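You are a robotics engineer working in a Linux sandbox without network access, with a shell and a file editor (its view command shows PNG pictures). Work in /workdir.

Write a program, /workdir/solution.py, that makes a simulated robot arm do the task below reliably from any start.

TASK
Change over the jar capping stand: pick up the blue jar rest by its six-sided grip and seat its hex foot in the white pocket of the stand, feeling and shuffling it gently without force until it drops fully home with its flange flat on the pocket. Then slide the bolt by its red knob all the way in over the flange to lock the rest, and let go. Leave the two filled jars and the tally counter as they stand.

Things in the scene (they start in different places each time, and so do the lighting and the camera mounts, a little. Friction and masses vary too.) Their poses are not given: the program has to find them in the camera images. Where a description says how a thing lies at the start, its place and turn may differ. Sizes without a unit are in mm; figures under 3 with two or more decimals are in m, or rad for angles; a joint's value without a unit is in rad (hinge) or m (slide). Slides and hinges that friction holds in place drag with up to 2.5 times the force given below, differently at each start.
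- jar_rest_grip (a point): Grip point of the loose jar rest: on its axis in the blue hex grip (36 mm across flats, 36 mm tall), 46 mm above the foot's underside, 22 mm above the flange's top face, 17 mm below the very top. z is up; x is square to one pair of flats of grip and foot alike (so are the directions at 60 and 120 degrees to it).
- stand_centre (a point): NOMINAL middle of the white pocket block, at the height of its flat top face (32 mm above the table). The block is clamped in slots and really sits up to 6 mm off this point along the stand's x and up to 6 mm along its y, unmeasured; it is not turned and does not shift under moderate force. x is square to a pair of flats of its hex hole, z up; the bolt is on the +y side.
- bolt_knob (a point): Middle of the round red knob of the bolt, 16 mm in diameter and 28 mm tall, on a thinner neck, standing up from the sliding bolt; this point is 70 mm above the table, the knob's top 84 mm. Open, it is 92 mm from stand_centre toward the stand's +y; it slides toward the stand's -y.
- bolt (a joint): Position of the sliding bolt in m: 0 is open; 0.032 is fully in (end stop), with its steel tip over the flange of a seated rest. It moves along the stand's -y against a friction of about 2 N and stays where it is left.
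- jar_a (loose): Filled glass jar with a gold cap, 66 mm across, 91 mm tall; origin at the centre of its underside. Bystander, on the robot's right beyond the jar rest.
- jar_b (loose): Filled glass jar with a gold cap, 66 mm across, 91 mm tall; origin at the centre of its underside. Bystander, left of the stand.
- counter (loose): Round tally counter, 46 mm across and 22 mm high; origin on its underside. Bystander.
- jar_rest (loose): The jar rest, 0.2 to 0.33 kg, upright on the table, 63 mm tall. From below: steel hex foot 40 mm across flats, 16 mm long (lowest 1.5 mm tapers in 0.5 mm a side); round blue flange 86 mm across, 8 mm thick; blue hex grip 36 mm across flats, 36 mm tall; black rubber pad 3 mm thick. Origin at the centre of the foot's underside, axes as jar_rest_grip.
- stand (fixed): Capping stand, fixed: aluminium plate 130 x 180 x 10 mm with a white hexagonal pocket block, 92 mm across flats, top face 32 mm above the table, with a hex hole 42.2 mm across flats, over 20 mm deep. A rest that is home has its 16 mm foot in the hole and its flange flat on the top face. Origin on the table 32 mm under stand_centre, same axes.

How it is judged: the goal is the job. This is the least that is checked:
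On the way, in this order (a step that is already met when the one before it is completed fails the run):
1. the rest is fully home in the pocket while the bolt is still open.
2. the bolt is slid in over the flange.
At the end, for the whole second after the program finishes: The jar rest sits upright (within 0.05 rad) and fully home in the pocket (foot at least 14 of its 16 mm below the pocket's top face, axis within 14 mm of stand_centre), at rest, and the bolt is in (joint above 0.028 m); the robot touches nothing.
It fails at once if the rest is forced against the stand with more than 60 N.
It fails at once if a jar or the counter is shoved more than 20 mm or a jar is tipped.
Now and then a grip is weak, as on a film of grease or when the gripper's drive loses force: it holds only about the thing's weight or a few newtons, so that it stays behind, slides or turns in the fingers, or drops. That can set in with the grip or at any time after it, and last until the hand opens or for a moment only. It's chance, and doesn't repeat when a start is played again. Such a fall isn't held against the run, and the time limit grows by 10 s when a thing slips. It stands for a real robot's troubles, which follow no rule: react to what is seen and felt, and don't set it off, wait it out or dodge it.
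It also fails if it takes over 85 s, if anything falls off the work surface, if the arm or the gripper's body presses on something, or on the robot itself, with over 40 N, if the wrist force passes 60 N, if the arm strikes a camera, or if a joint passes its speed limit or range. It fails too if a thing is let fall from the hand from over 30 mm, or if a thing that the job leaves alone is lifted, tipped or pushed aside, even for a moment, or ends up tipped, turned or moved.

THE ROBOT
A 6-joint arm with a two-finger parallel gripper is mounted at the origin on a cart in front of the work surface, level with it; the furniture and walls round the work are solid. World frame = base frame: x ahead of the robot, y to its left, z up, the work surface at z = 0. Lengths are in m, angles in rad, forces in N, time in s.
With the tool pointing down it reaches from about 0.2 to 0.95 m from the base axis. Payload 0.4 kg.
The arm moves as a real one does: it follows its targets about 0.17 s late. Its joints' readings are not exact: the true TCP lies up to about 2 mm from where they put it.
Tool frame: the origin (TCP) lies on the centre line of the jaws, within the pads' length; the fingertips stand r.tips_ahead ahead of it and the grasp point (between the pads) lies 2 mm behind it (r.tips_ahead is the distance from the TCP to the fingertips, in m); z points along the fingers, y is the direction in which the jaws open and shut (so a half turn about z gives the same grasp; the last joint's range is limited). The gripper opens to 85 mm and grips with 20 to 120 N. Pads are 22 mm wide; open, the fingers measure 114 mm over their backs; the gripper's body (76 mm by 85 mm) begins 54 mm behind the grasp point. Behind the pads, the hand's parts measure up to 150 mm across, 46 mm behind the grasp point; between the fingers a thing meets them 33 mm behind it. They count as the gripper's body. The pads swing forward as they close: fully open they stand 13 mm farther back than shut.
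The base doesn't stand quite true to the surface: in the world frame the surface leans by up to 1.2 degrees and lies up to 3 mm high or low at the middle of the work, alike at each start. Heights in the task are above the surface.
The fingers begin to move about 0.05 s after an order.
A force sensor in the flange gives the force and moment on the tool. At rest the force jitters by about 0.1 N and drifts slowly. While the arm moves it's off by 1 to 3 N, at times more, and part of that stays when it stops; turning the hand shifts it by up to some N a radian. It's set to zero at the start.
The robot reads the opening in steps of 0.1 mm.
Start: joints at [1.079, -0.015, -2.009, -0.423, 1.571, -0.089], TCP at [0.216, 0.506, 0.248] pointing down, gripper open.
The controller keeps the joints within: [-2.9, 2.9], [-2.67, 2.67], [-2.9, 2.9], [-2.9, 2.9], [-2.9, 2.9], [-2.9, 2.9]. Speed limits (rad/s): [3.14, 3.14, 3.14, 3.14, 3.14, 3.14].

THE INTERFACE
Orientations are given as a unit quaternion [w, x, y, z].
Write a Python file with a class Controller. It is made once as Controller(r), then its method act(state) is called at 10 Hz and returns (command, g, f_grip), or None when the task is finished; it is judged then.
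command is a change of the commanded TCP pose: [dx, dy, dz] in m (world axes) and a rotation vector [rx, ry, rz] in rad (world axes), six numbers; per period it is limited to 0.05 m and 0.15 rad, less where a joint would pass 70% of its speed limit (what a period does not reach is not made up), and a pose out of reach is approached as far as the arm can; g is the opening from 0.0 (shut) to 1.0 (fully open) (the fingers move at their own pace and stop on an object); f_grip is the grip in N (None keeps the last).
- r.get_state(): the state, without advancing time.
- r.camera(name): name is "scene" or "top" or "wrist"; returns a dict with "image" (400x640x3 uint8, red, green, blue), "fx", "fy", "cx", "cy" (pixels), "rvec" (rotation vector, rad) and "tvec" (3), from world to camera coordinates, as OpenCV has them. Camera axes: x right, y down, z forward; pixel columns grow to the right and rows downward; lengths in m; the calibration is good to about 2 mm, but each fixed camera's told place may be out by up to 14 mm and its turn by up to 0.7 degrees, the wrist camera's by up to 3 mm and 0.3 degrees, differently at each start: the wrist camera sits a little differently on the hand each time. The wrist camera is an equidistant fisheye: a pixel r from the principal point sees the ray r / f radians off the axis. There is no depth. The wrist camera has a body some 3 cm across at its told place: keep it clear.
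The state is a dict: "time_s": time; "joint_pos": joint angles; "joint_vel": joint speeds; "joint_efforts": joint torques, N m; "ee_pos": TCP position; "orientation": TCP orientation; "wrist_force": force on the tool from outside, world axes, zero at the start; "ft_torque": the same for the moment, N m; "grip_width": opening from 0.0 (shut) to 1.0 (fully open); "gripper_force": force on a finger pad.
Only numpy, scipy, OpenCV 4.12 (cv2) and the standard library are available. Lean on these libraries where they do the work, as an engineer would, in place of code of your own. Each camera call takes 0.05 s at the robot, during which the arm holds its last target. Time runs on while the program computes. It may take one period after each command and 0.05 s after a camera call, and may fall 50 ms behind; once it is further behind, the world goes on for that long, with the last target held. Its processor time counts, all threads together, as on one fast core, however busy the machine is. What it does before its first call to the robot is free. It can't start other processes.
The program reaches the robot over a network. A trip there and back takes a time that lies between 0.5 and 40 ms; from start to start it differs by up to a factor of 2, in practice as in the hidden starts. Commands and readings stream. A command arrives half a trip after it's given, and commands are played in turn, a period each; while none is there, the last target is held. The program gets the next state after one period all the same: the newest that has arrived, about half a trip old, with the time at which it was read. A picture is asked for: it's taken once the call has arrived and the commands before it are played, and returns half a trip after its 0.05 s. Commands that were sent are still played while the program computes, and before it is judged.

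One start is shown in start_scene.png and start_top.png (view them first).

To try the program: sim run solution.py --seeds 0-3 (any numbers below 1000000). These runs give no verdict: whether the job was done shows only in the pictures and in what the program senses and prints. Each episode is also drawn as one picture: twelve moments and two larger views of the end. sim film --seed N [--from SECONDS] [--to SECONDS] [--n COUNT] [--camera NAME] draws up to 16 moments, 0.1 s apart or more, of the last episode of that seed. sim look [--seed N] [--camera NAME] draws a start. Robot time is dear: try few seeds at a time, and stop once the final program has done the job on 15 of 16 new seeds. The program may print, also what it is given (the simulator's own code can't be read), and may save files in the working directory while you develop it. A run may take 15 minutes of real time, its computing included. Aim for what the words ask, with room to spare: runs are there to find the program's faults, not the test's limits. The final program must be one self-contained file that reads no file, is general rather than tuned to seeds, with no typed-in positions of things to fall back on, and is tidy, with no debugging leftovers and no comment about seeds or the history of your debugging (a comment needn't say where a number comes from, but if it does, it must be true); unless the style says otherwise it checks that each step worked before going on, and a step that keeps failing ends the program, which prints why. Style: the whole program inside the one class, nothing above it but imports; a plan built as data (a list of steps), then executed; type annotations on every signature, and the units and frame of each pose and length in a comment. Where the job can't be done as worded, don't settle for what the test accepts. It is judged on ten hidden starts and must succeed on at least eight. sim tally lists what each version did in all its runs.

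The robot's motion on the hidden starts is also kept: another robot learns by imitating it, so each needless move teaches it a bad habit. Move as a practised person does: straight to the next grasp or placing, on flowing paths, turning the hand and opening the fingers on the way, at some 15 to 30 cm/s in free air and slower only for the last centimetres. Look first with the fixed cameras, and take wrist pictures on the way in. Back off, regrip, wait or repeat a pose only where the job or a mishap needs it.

View /workdir/start_scene.png

View /workdir/start_top.png

```bash
cd /workdir; ls -la; sim --help; sim run --help; sim film --help; sim look --help; nproc; python3 -V
```

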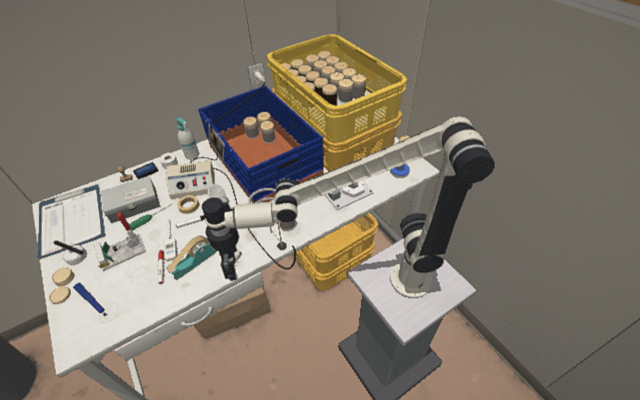

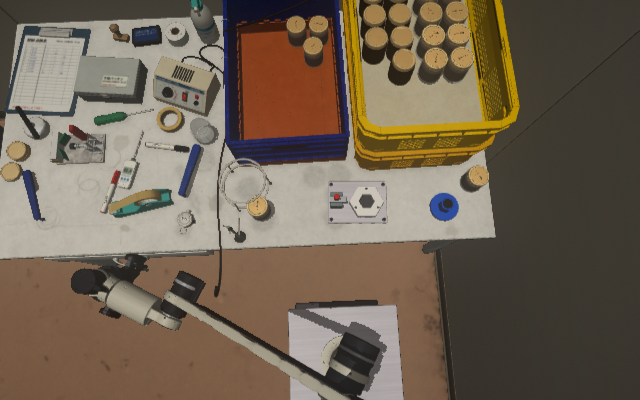

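```text
total 716
drwxr-xr-x  3 agent agent   4096 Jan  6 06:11 .
drwxr-xr-x 23 root  root    4096 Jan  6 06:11 ..
drwxr-xr-x  2 agent agent   4096 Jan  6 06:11 pics
-rw-r--r--  1 agent agent 394691 Jan  1  1970 start_scene.png
-rw-r--r--  1 agent agent 320550 Jan  1  1970 start_top.png
usage: sim [-h] {run,look,film,tally} ...

positional arguments:
  {run,look,film,tally}

options:
  -h, --help            show this help message and exit
usage: sim run [-h] [--seeds SEEDS] [--film] program

positional arguments:
  program

options:
  -h, --help     show this help message and exit
  --seeds SEEDS
  --film
usage: sim film [-h] [--seed SEED] [--from START] [--to STOP] [--n N]
                [--camera CAMERA]

options:
  -h, --help       show this help message and exit
  --seed SEED
  --from START
  --to STOP
  --n N
  --camera CAMERA
usage: sim look [-h] [--seed SEED] [--camera CAMERA]

options:
  -h, --help       show this help message and exit
  --seed SEED
  --camera CAMERA
4
Python 3.13.15
```

```bash
cd /workdir; for s in 1 2 3; do sim look --seed $s --camera top; done; sim look --seed 1 --camera wrist; ls pics; python3 -c "import cv2,scipy,numpy;print(cv2.__version__,scipy.__version__,numpy.__version__)"; python3 -c "import matplotlib"
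```

```text
picture: /workdir/pics/look_1.png
picture: /workdir/pics/look_2.png
picture: /workdir/pics/look_3.png
picture: /workdir/pics/look_4.png
look_1.png
look_2.png
look_3.png
look_4.png
4.12.0 1.16.1 2.3.5
Traceback (most recent call last):
  File "<string>", line 1, in <module>
    import matplotlib
ModuleNotFoundError: No module named 'matplotlib'
```

View /workdir/pics/look_1.png

View /workdir/pics/look_2.png

View /workdir/pics/look_3.png

View /workdir/pics/look_4.png

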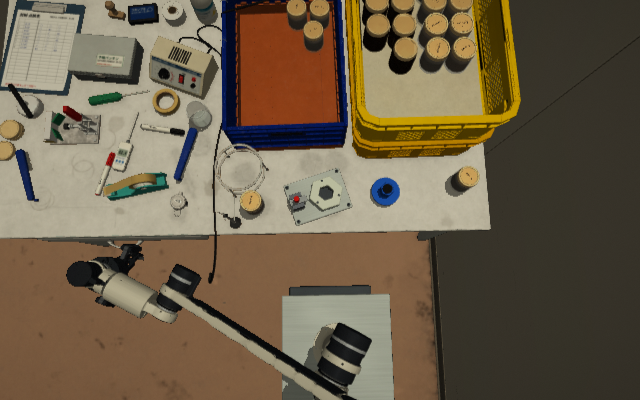

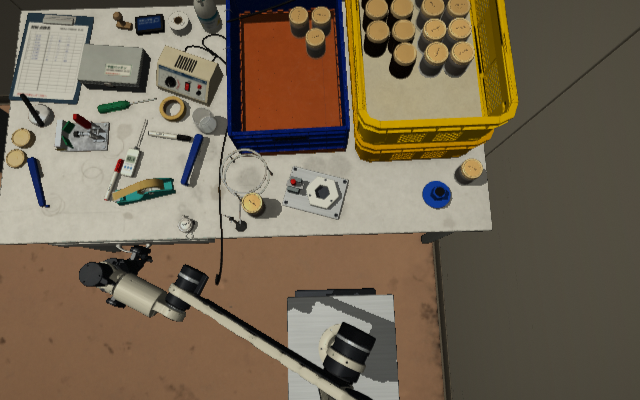

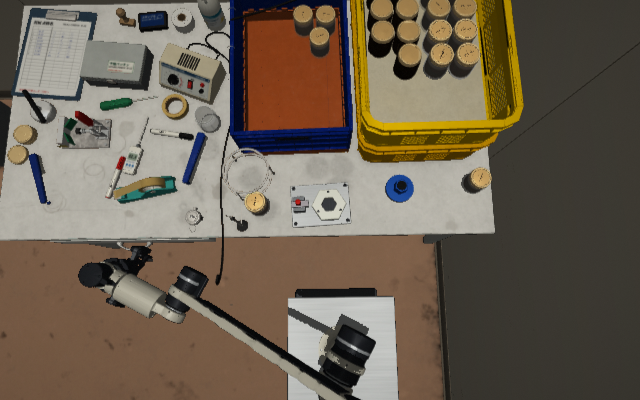

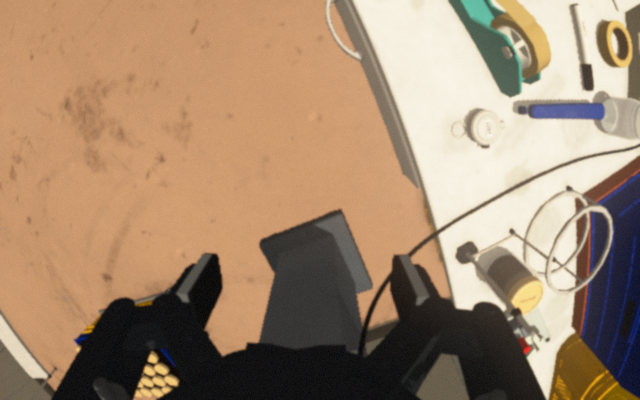

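```bash
cd /workdir; mkdir -p dev data; cat > dev/p0.py <<'E'
import numpy as np, pickle, cv2
from scipy.spatial.transform import Rotation as R
class Controller:
    def __init__(s,r):
        s.r=r
        print([a for a in dir(r) if not a.startswith('_')], r.tips_ahead)
    def act(s,st):
        print(st)
        d={n:s.r.camera(n) for n in ('top','scene','wrist')}
        for n,c in d.items():
            Rm=R.from_rotvec(np.ravel(c['rvec'])).as_matrix(); p=-Rm.T@np.ravel(c['tvec'])
            print(n,{k:v for k,v in c.items() if k!='image'},p,'\n',Rm.T.round(3))
        q=st['orientation'];Rt=R.from_quat(q,scalar_first=True).as_matrix()
        print(Rt.round(3), Rt.T@(p-st['ee_pos']), (Rt.T@Rm.T).round(3))
        import time
        pickle.dump((st,d),open('data/p0_%d.pkl'%(time.time()*1000),'wb'))
        return None
E
sim run dev/p0.py --seeds 0-1; ls data pics
```

```text
seed 0: ran (1.45 s)
  peaks (forces smoothed over 0.04 s; joint_speed as a share of its limit): {'wrist_N': 0.02, 'joint_speed': 0.0}
  printed:
    ['PlanningError', 'camera', 'get_state', 'tips_ahead'] 0.017
    {'time_s': 0.0, 'joint_pos': array([ 1.08048708, -0.01505207, -2.01219724, -0.41894064,  1.57112066,
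           -0.08922538]), 'joint_vel': array([ 8.61793276e-04, -9.49555734e-04, -1.25416963e-03, -1.10968441e-04,
           -9.30876601e-04, -8.37367120e-05]), 'joint_efforts': array([-3.18327721e-02, -1.66717146e+01,  1.36436007e+01, -2.82823568e+00,
           -2.14427779e-03,  1.82732475e-03]), 'ee_pos': array([0.21371826, 0.50455294, 0.24571161]), 'orientation': array([ 0.00161897,  0.83378607,  0.55207522, -0.0033355 ]), 'wrist_force': array([0., 0., 0.]), 'ft_torque': array([-3.12680559e-05, -4.39951536e-04,  2.66131260e-04]), 'gripper_force': 0.0, 'grip_width': 0.9996604215456675}
    top {'fx': 450.2902553907288, 'fy': 450.2902553907288, 'cx': 321.4408463617419, 'cy': 198.27600290979206, 'rvec': array([ 2.11175124, -2.13162408,  0.22029125]), 'tvec': array([0.06408196, 0.46376663, 1.29998082])} [0.20024101 0.07351824 1.36515007] 
     [[-0.01  -0.98   0.196]
     [-1.     0.008 -0.01 ]
     [ 0.008 -0.196 -0.98 ]]
    scene {'fx': 371.5400258079225, 'fy': 371.5400258079225, 'cx': 325.2760694307049, 'cy': 193.89739946595884, 'rvec': array([ 1.21928449, -2.3315357 ,  0.91553778]), 'tvec': array([0.25902617, 0.28199942, 1.24833646])} [-0.39722886  0.57003894  1.10554374] 
     [[-0.566 -0.595  0.57 ]
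     [-0.824  0.42  -0.38 ]
     [-0.013 -0.685 -0.728]]
    wrist {'fx': 309.70691628693146, 'fy': 309.70691628693146, 'cx': 320.68590454514026, 'cy': 194.90379190220517, 'rvec': array([-2.76327726,  0.56248451,  0.09421848]), 'tvec': array([-0.0051216 ,  0.47692941,  0.55355094])} [0.25121315 0.5771477  0.37107817] 
     [[ 0.92  -0.37  -0.126]
     [-0.391 -0.872 -0.295]
     [-0.001  0.321 -0.947]]
    [[ 0.39   0.921 -0.004]
     [ 0.921 -0.39  -0.006]
     [-0.007 -0.001 -1.   ]] [ 0.08054851  0.0060534  -0.12596799] [[-0.001 -0.949 -0.314]
     [ 1.    -0.001 -0.   ]
     [ 0.    -0.314  0.949]]
seed 1: ran (1.45 s)
  peaks (forces smoothed over 0.04 s; joint_speed as a share of its limit): {'wrist_N': 0.02, 'joint_speed': 0.0}
  printed:
    ['PlanningError', 'camera', 'get_state', 'tips_ahead'] 0.017
    {'time_s': 0.0, 'joint_pos': array([ 1.08049883, -0.01504131, -2.01221362, -0.41895232,  1.57112398,
           -0.08919432]), 'joint_vel': array([-5.40476897e-05, -3.03951726e-04, -1.05883654e-03,  3.85107669e-04,
            1.61762293e-03,  1.07184427e-03]), 'joint_efforts': array([-3.08410645e-02, -1.66777114e+01,  1.36458641e+01, -2.82755653e+00,
            2.90924314e-03,  4.25673701e-03]), 'ee_pos': array([0.21371014, 0.50455272, 0.24569862]), 'orientation': array([ 0.00162125,  0.83379138,  0.55206715, -0.00334305]), 'wrist_force': array([0., 0., 0.]), 'ft_torque': array([0.00509929, 0.00339933, 0.00192147]), 'gripper_force': 0.0, 'grip_width': 0.9996604215456675}
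    top {'fx': 450.2902553907288, 'fy': 450.2902553907288, 'cx': 321.4408463617419, 'cy': 198.27600290979206, 'rvec': array([ 2.11454144, -2.15334182,  0.19427637]), 'tvec': array([0.06098488, 0.42040684, 1.30171616])} [0.19006745 0.0657615  1.35442823] 
     [[-0.019 -0.985  0.173]
     [-1.     0.017 -0.009]
     [ 0.006 -0.173 -0.985]]
    scene {'fx': 371.5400258079225, 'fy': 371.5400258079225, 'cx': 325.2760694307049, 'cy': 193.89739946595884, 'rvec': array([ 1.27494819, -2.28816461,  0.92240364]), 'tvec': array([0.30200199, 0.30713967, 1.23151769])} [-0.37762327  0.59071966  1.10028485] 
     [[-0.527 -0.613  0.589]
     [-0.85   0.379 -0.366]
     [ 0.001 -0.693 -0.721]]
    wrist {'fx': 309.70691628693146, 'fy': 309.70691628693146, 'cx': 320.68590454514026, 'cy': 194.90379190220517, 'rvec': array([-2.76327726,  0.56248451,  0.09421848]), 'tvec': array([-0.00512267,  0.4769293 ,  0.55355091])} [0.2512141  0.57714718 0.37107818] 
     [[ 0.92  -0.37  -0.126]
     [-0.391 -0.872 -0.295]
     [-0.001  0.321 -0.947]]
    [[ 0.39   0.921 -0.004]
     [ 0.921 -0.39  -0.006]
     [-0.007 -0.001 -1.   ]] [ 0.08054989  0.00605972 -0.12598226] [[-0.001 -0.949 -0.314]
     [ 1.    -0.001 -0.   ]
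     [ 0.    -0.314  0.949]]
2 run
data:
p0_1799215961190.pkl
p0_1799215962936.pkl

pics:
look_1.png
look_2.png
look_3.png
look_4.png
```

```bash
cd /workdir; cat > dev/u.py <<'E'
import numpy as np, pickle, cv2, glob
from scipy.spatial.transform import Rotation as R
def pose(c):
    Rm=R.from_rotvec(np.ravel(c['rvec'])).as_matrix(); return Rm,-Rm.T@np.ravel(c['tvec'])
def ray(c,u,v,fish=False):
    Rm,p=pose(c); x=(u-c['cx'])/c['fx'];y=(v-c['cy'])/c['fy']
    if fish:
        t=np.hypot(x,y); d=np.array([x*np.sinc(t/np.pi),y*np.sinc(t/np.pi),np.cos(t)])
    else: d=np.array([x,y,1])
    return p,Rm.T@d
def hit(c,u,v,z,fish=False):
    p,d=ray(c,u,v,fish); return p+d*(z-p[2])/d[2]
def proj(c,P,fish=False):
    Rm,p=pose(c); Q=(np.asarray(P)-p)@Rm.T
    if fish:
        r=np.hypot(Q[...,0],Q[...,1]); k=np.arctan2(r,Q[...,2])/np.maximum(r,1e-9)
    else: k=1/Q[...,2]
    return np.stack([Q[...,0]*k*c['fx']+c['cx'],Q[...,1]*k*c['fy']+c['cy']],-1)
def tri(a,b):
    A=np.zeros((3,3));B=np.zeros(3)
    for p,d in (a,b):
        d=d/np.linalg.norm(d);M=np.eye(3)-np.outer(d,d);A+=M;B+=M@p
    return np.linalg.solve(A,B)
E
cat > dev/a.py <<'E'
from u import *
f=sorted(glob.glob('data/p0*'))
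st,d=pickle.load(open(f[0],'rb'))
t=d['top'];s=d['scene']
cv2.imwrite('pics/a.png',cv2.resize(t['image'][90:260,210:530,::-1],None,fx=4,fy=4,interpolation=cv2.INTER_CUBIC))
cv2.imwrite('pics/b.png',cv2.resize(s['image'][20:260,180:460,::-1],None,fx=4,fy=4,interpolation=cv2.INTER_CUBIC))
print('stand',hit(t,367,201,.032),'knob',hit(t,337,197,.084),'rest',hit(t,444,207,.024),'jar',hit(t,478,176,.091),hit(t,258,207,.091))
print('ycrate base',hit(t,360,168,0),hit(t,470,163,0),'blue',hit(t,240,163,0),hit(t,345,160,0))
print('ytop',tri(ray(t,358,130),ray(s,338,113)),tri(ray(t,518,120),ray(s,407,82)))
print('btop',tri(ray(t,226,143),ray(s,250,176)),tri(ray(t,349,138),ray(s,323,141)))
E
python3 dev/a.py
```

View /workdir/pics/a.png

View /workdir/pics/b.png

```text
stand [ 0.4115925  -0.08233113  0.032     ] knob [0.41602719 0.00911331 0.084     ] rest [ 0.39063811 -0.31328068  0.024     ] jar [ 0.46904771 -0.39822152  0.091     ] [0.38992385 0.23425368 0.091     ]
ycrate base [ 0.52078177 -0.06800853  0.        ] [ 0.53083996 -0.41002863  0.        ] blue [0.54305529 0.30278587 0.        ] [ 0.54706381 -0.0223239   0.        ]
ytop [ 0.52384375 -0.02632368  0.36742882] [ 0.5512815  -0.38168078  0.36857972]
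btop [0.54838417 0.31111283 0.21356688] [ 0.55837945 -0.00370889  0.22913757]
```

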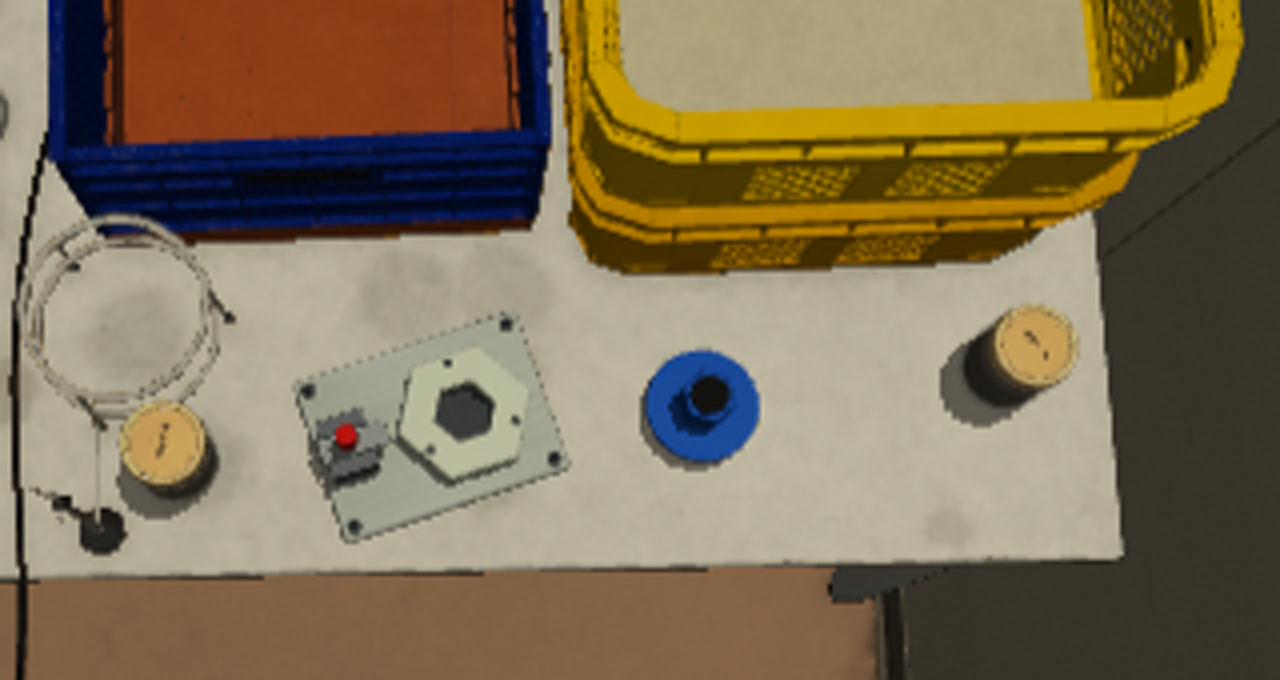

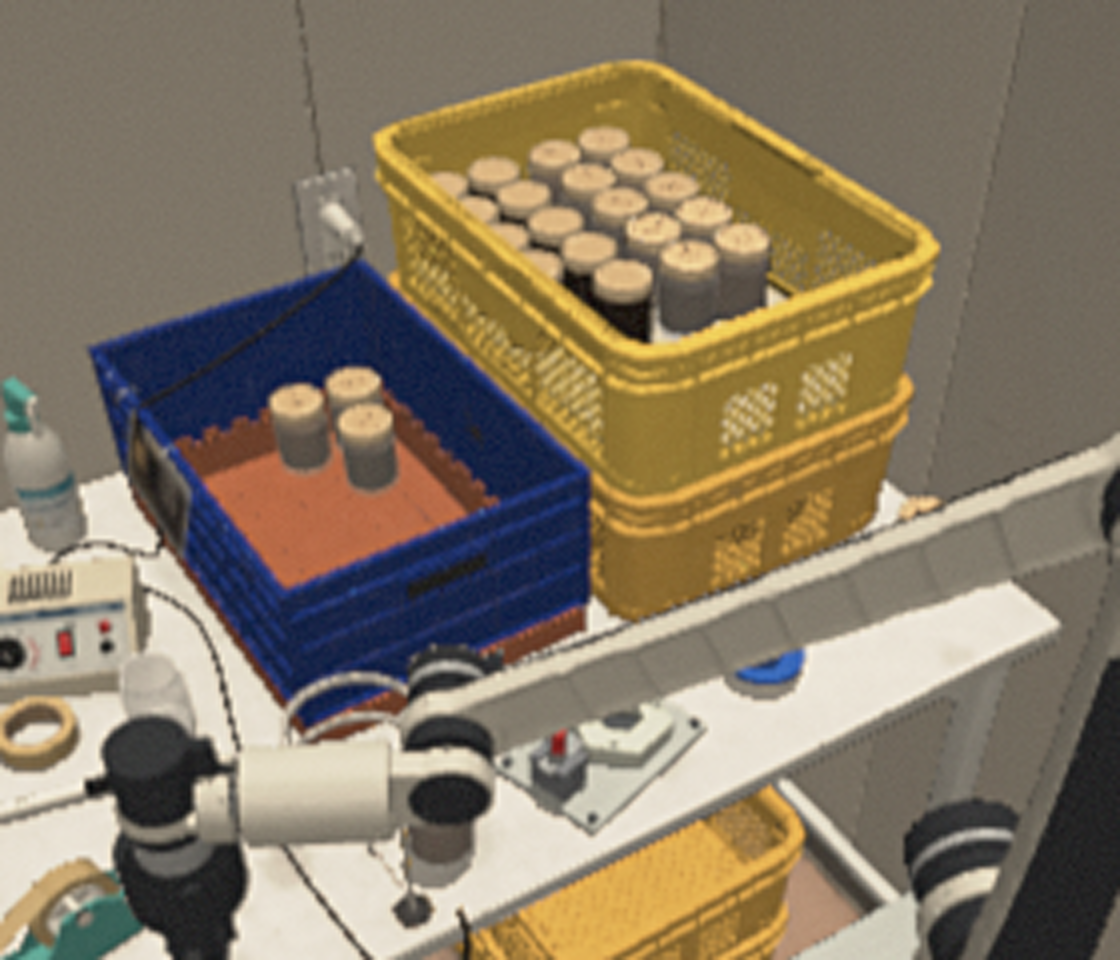

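```bash
cd /workdir; cat > dev/p1.py <<'E'
import numpy as np, pickle, cv2, time
from scipy.spatial.transform import Rotation as R
def pose(c):
    Rm=R.from_rotvec(np.ravel(c['rvec'])).as_matrix(); return Rm,-Rm.T@np.ravel(c['tvec'])
def hit(c,u,v,z):
    Rm,p=pose(c); d=Rm.T@np.array([(u-c['cx'])/c['fx'],(v-c['cy'])/c['fy'],1]); return p+d*(z-p[2])/d[2]
def down(y): return R.from_euler('z',y)*R.from_euler('x',np.pi)
class Controller:
    def __init__(s,r):
        s.r=r; s.g=s.run(); s.log=[]; s.pics=[]
    def act(s,st):
        s.st=st
        return next(s.g,None)
    def pic(s,tag):
        c=s.r.camera('wrist'); s.pics.append((tag,c,s.st,s.r.get_state()))
    def go(s,p,yaw,T,g=1.,every=0,tag=''):
        p0=s.p.copy();R0=s.R;rv=(down(yaw)*R0.inv()).as_rotvec();n=int(T*10)
        for i in range(1,n+1):
            u=i/n;u=u*u*(3-2*u)
            P=p0+(np.array(p)-p0)*u;Q=R.from_rotvec(rv*u)*R0
            cmd=np.r_[P-s.p,(Q*s.R.inv()).as_rotvec()];s.p=P;s.R=Q
            s.log.append((s.st,P,Q.as_quat()))
            yield cmd,g,25
            if every and i%every==0: s.pic(tag)
    def run(s):
        s.p=s.st['ee_pos'].copy();s.R=R.from_quat(s.st['orientation'],scalar_first=True)
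        t=s.r.camera('top');im=t['image'].astype(int)
        def blob(m,z,lo,hi):
            n,l,st,c=cv2.connectedComponentsWithStats(m.astype(np.uint8))
            for i in range(1,n):
                P=hit(t,*c[i],z)
                if lo<st[i,4]<hi and .3<P[0]<.48 and -.45<P[1]<.2: return P
        rest=blob(im[...,2]-im[...,0]>60,.024,200,900);knob=blob((im[...,0]>2.2*im[...,1])&(im[...,0]>100)&(im[...,0]>2.2*im[...,2]),.08,8,80)
        print(rest,knob)
        yield from s.go([.38,knob[1]-.14,.16],1.57,3.0,every=3,tag='fly')
        yield from s.go(s.p,1.57,.8); s.pic('still')
        yield from s.go([knob[0],knob[1]-.16,.12],1.57,1.)
        yield from s.go(s.p,1.57,.8); s.pic('still')
        yield from s.go([rest[0],rest[1]-.02,.14],1.57,1.2,every=3,tag='fly')
        yield from s.go(s.p,1.57,.8); s.pic('still')
        yield from s.go([rest[0],rest[1],.10],1.2,1.2,every=3,tag='fly')
        yield from s.go(s.p,1.2,.8,g=.7); s.pic('still')
        pickle.dump((t,s.log,s.pics),open('data/p1_%d.pkl'%(1000*abs(rest[1])),'wb'))
E
sim run dev/p1.py --seeds 0-1; ls data pics
```

```text
seed 0: stopped at 6.27 s: the program stopped with an error, or used up its computing time (6.27 s)
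  peaks (forces smoothed over 0.04 s; joint_speed as a share of its limit): {'wrist_N': 2.11, 'joint_speed': 0.3}
  printed:
    Traceback (most recent call last):
      File "/workdir/dev/p1.py", line 13, in act
        return next(s.g,None)
      File "/workdir/dev/p1.py", line 39, in run
        yield from s.go([rest[0],rest[1]-.02,.14],1.57,1.2,every=3,tag='fly')
                         ~~~~^^^
    TypeError: 'NoneType' object is not subscriptable
    None [0.47921001 0.0993799  0.08      ]
seed 1: ran (12.07 s)
  peaks (forces smoothed over 0.04 s; joint_speed as a share of its limit): {'wrist_N': 2.2, 'joint_speed': 0.28}
  printed:
    [ 0.4419177  -0.13897587  0.024     ] [0.41538962 0.12681158 0.08      ]
seed 0 drawn, picture: /workdir/pics/film_4_0.png
seed 1 drawn, picture: /workdir/pics/film_4_1.png
2 run
data:
p0_1799215961190.pkl
p0_1799215962936.pkl
p1_138.pkl

pics:
a.png
b.png
film_4_0.png
film_4_1.png
look_1.png
look_2.png
look_3.png
look_4.png
```

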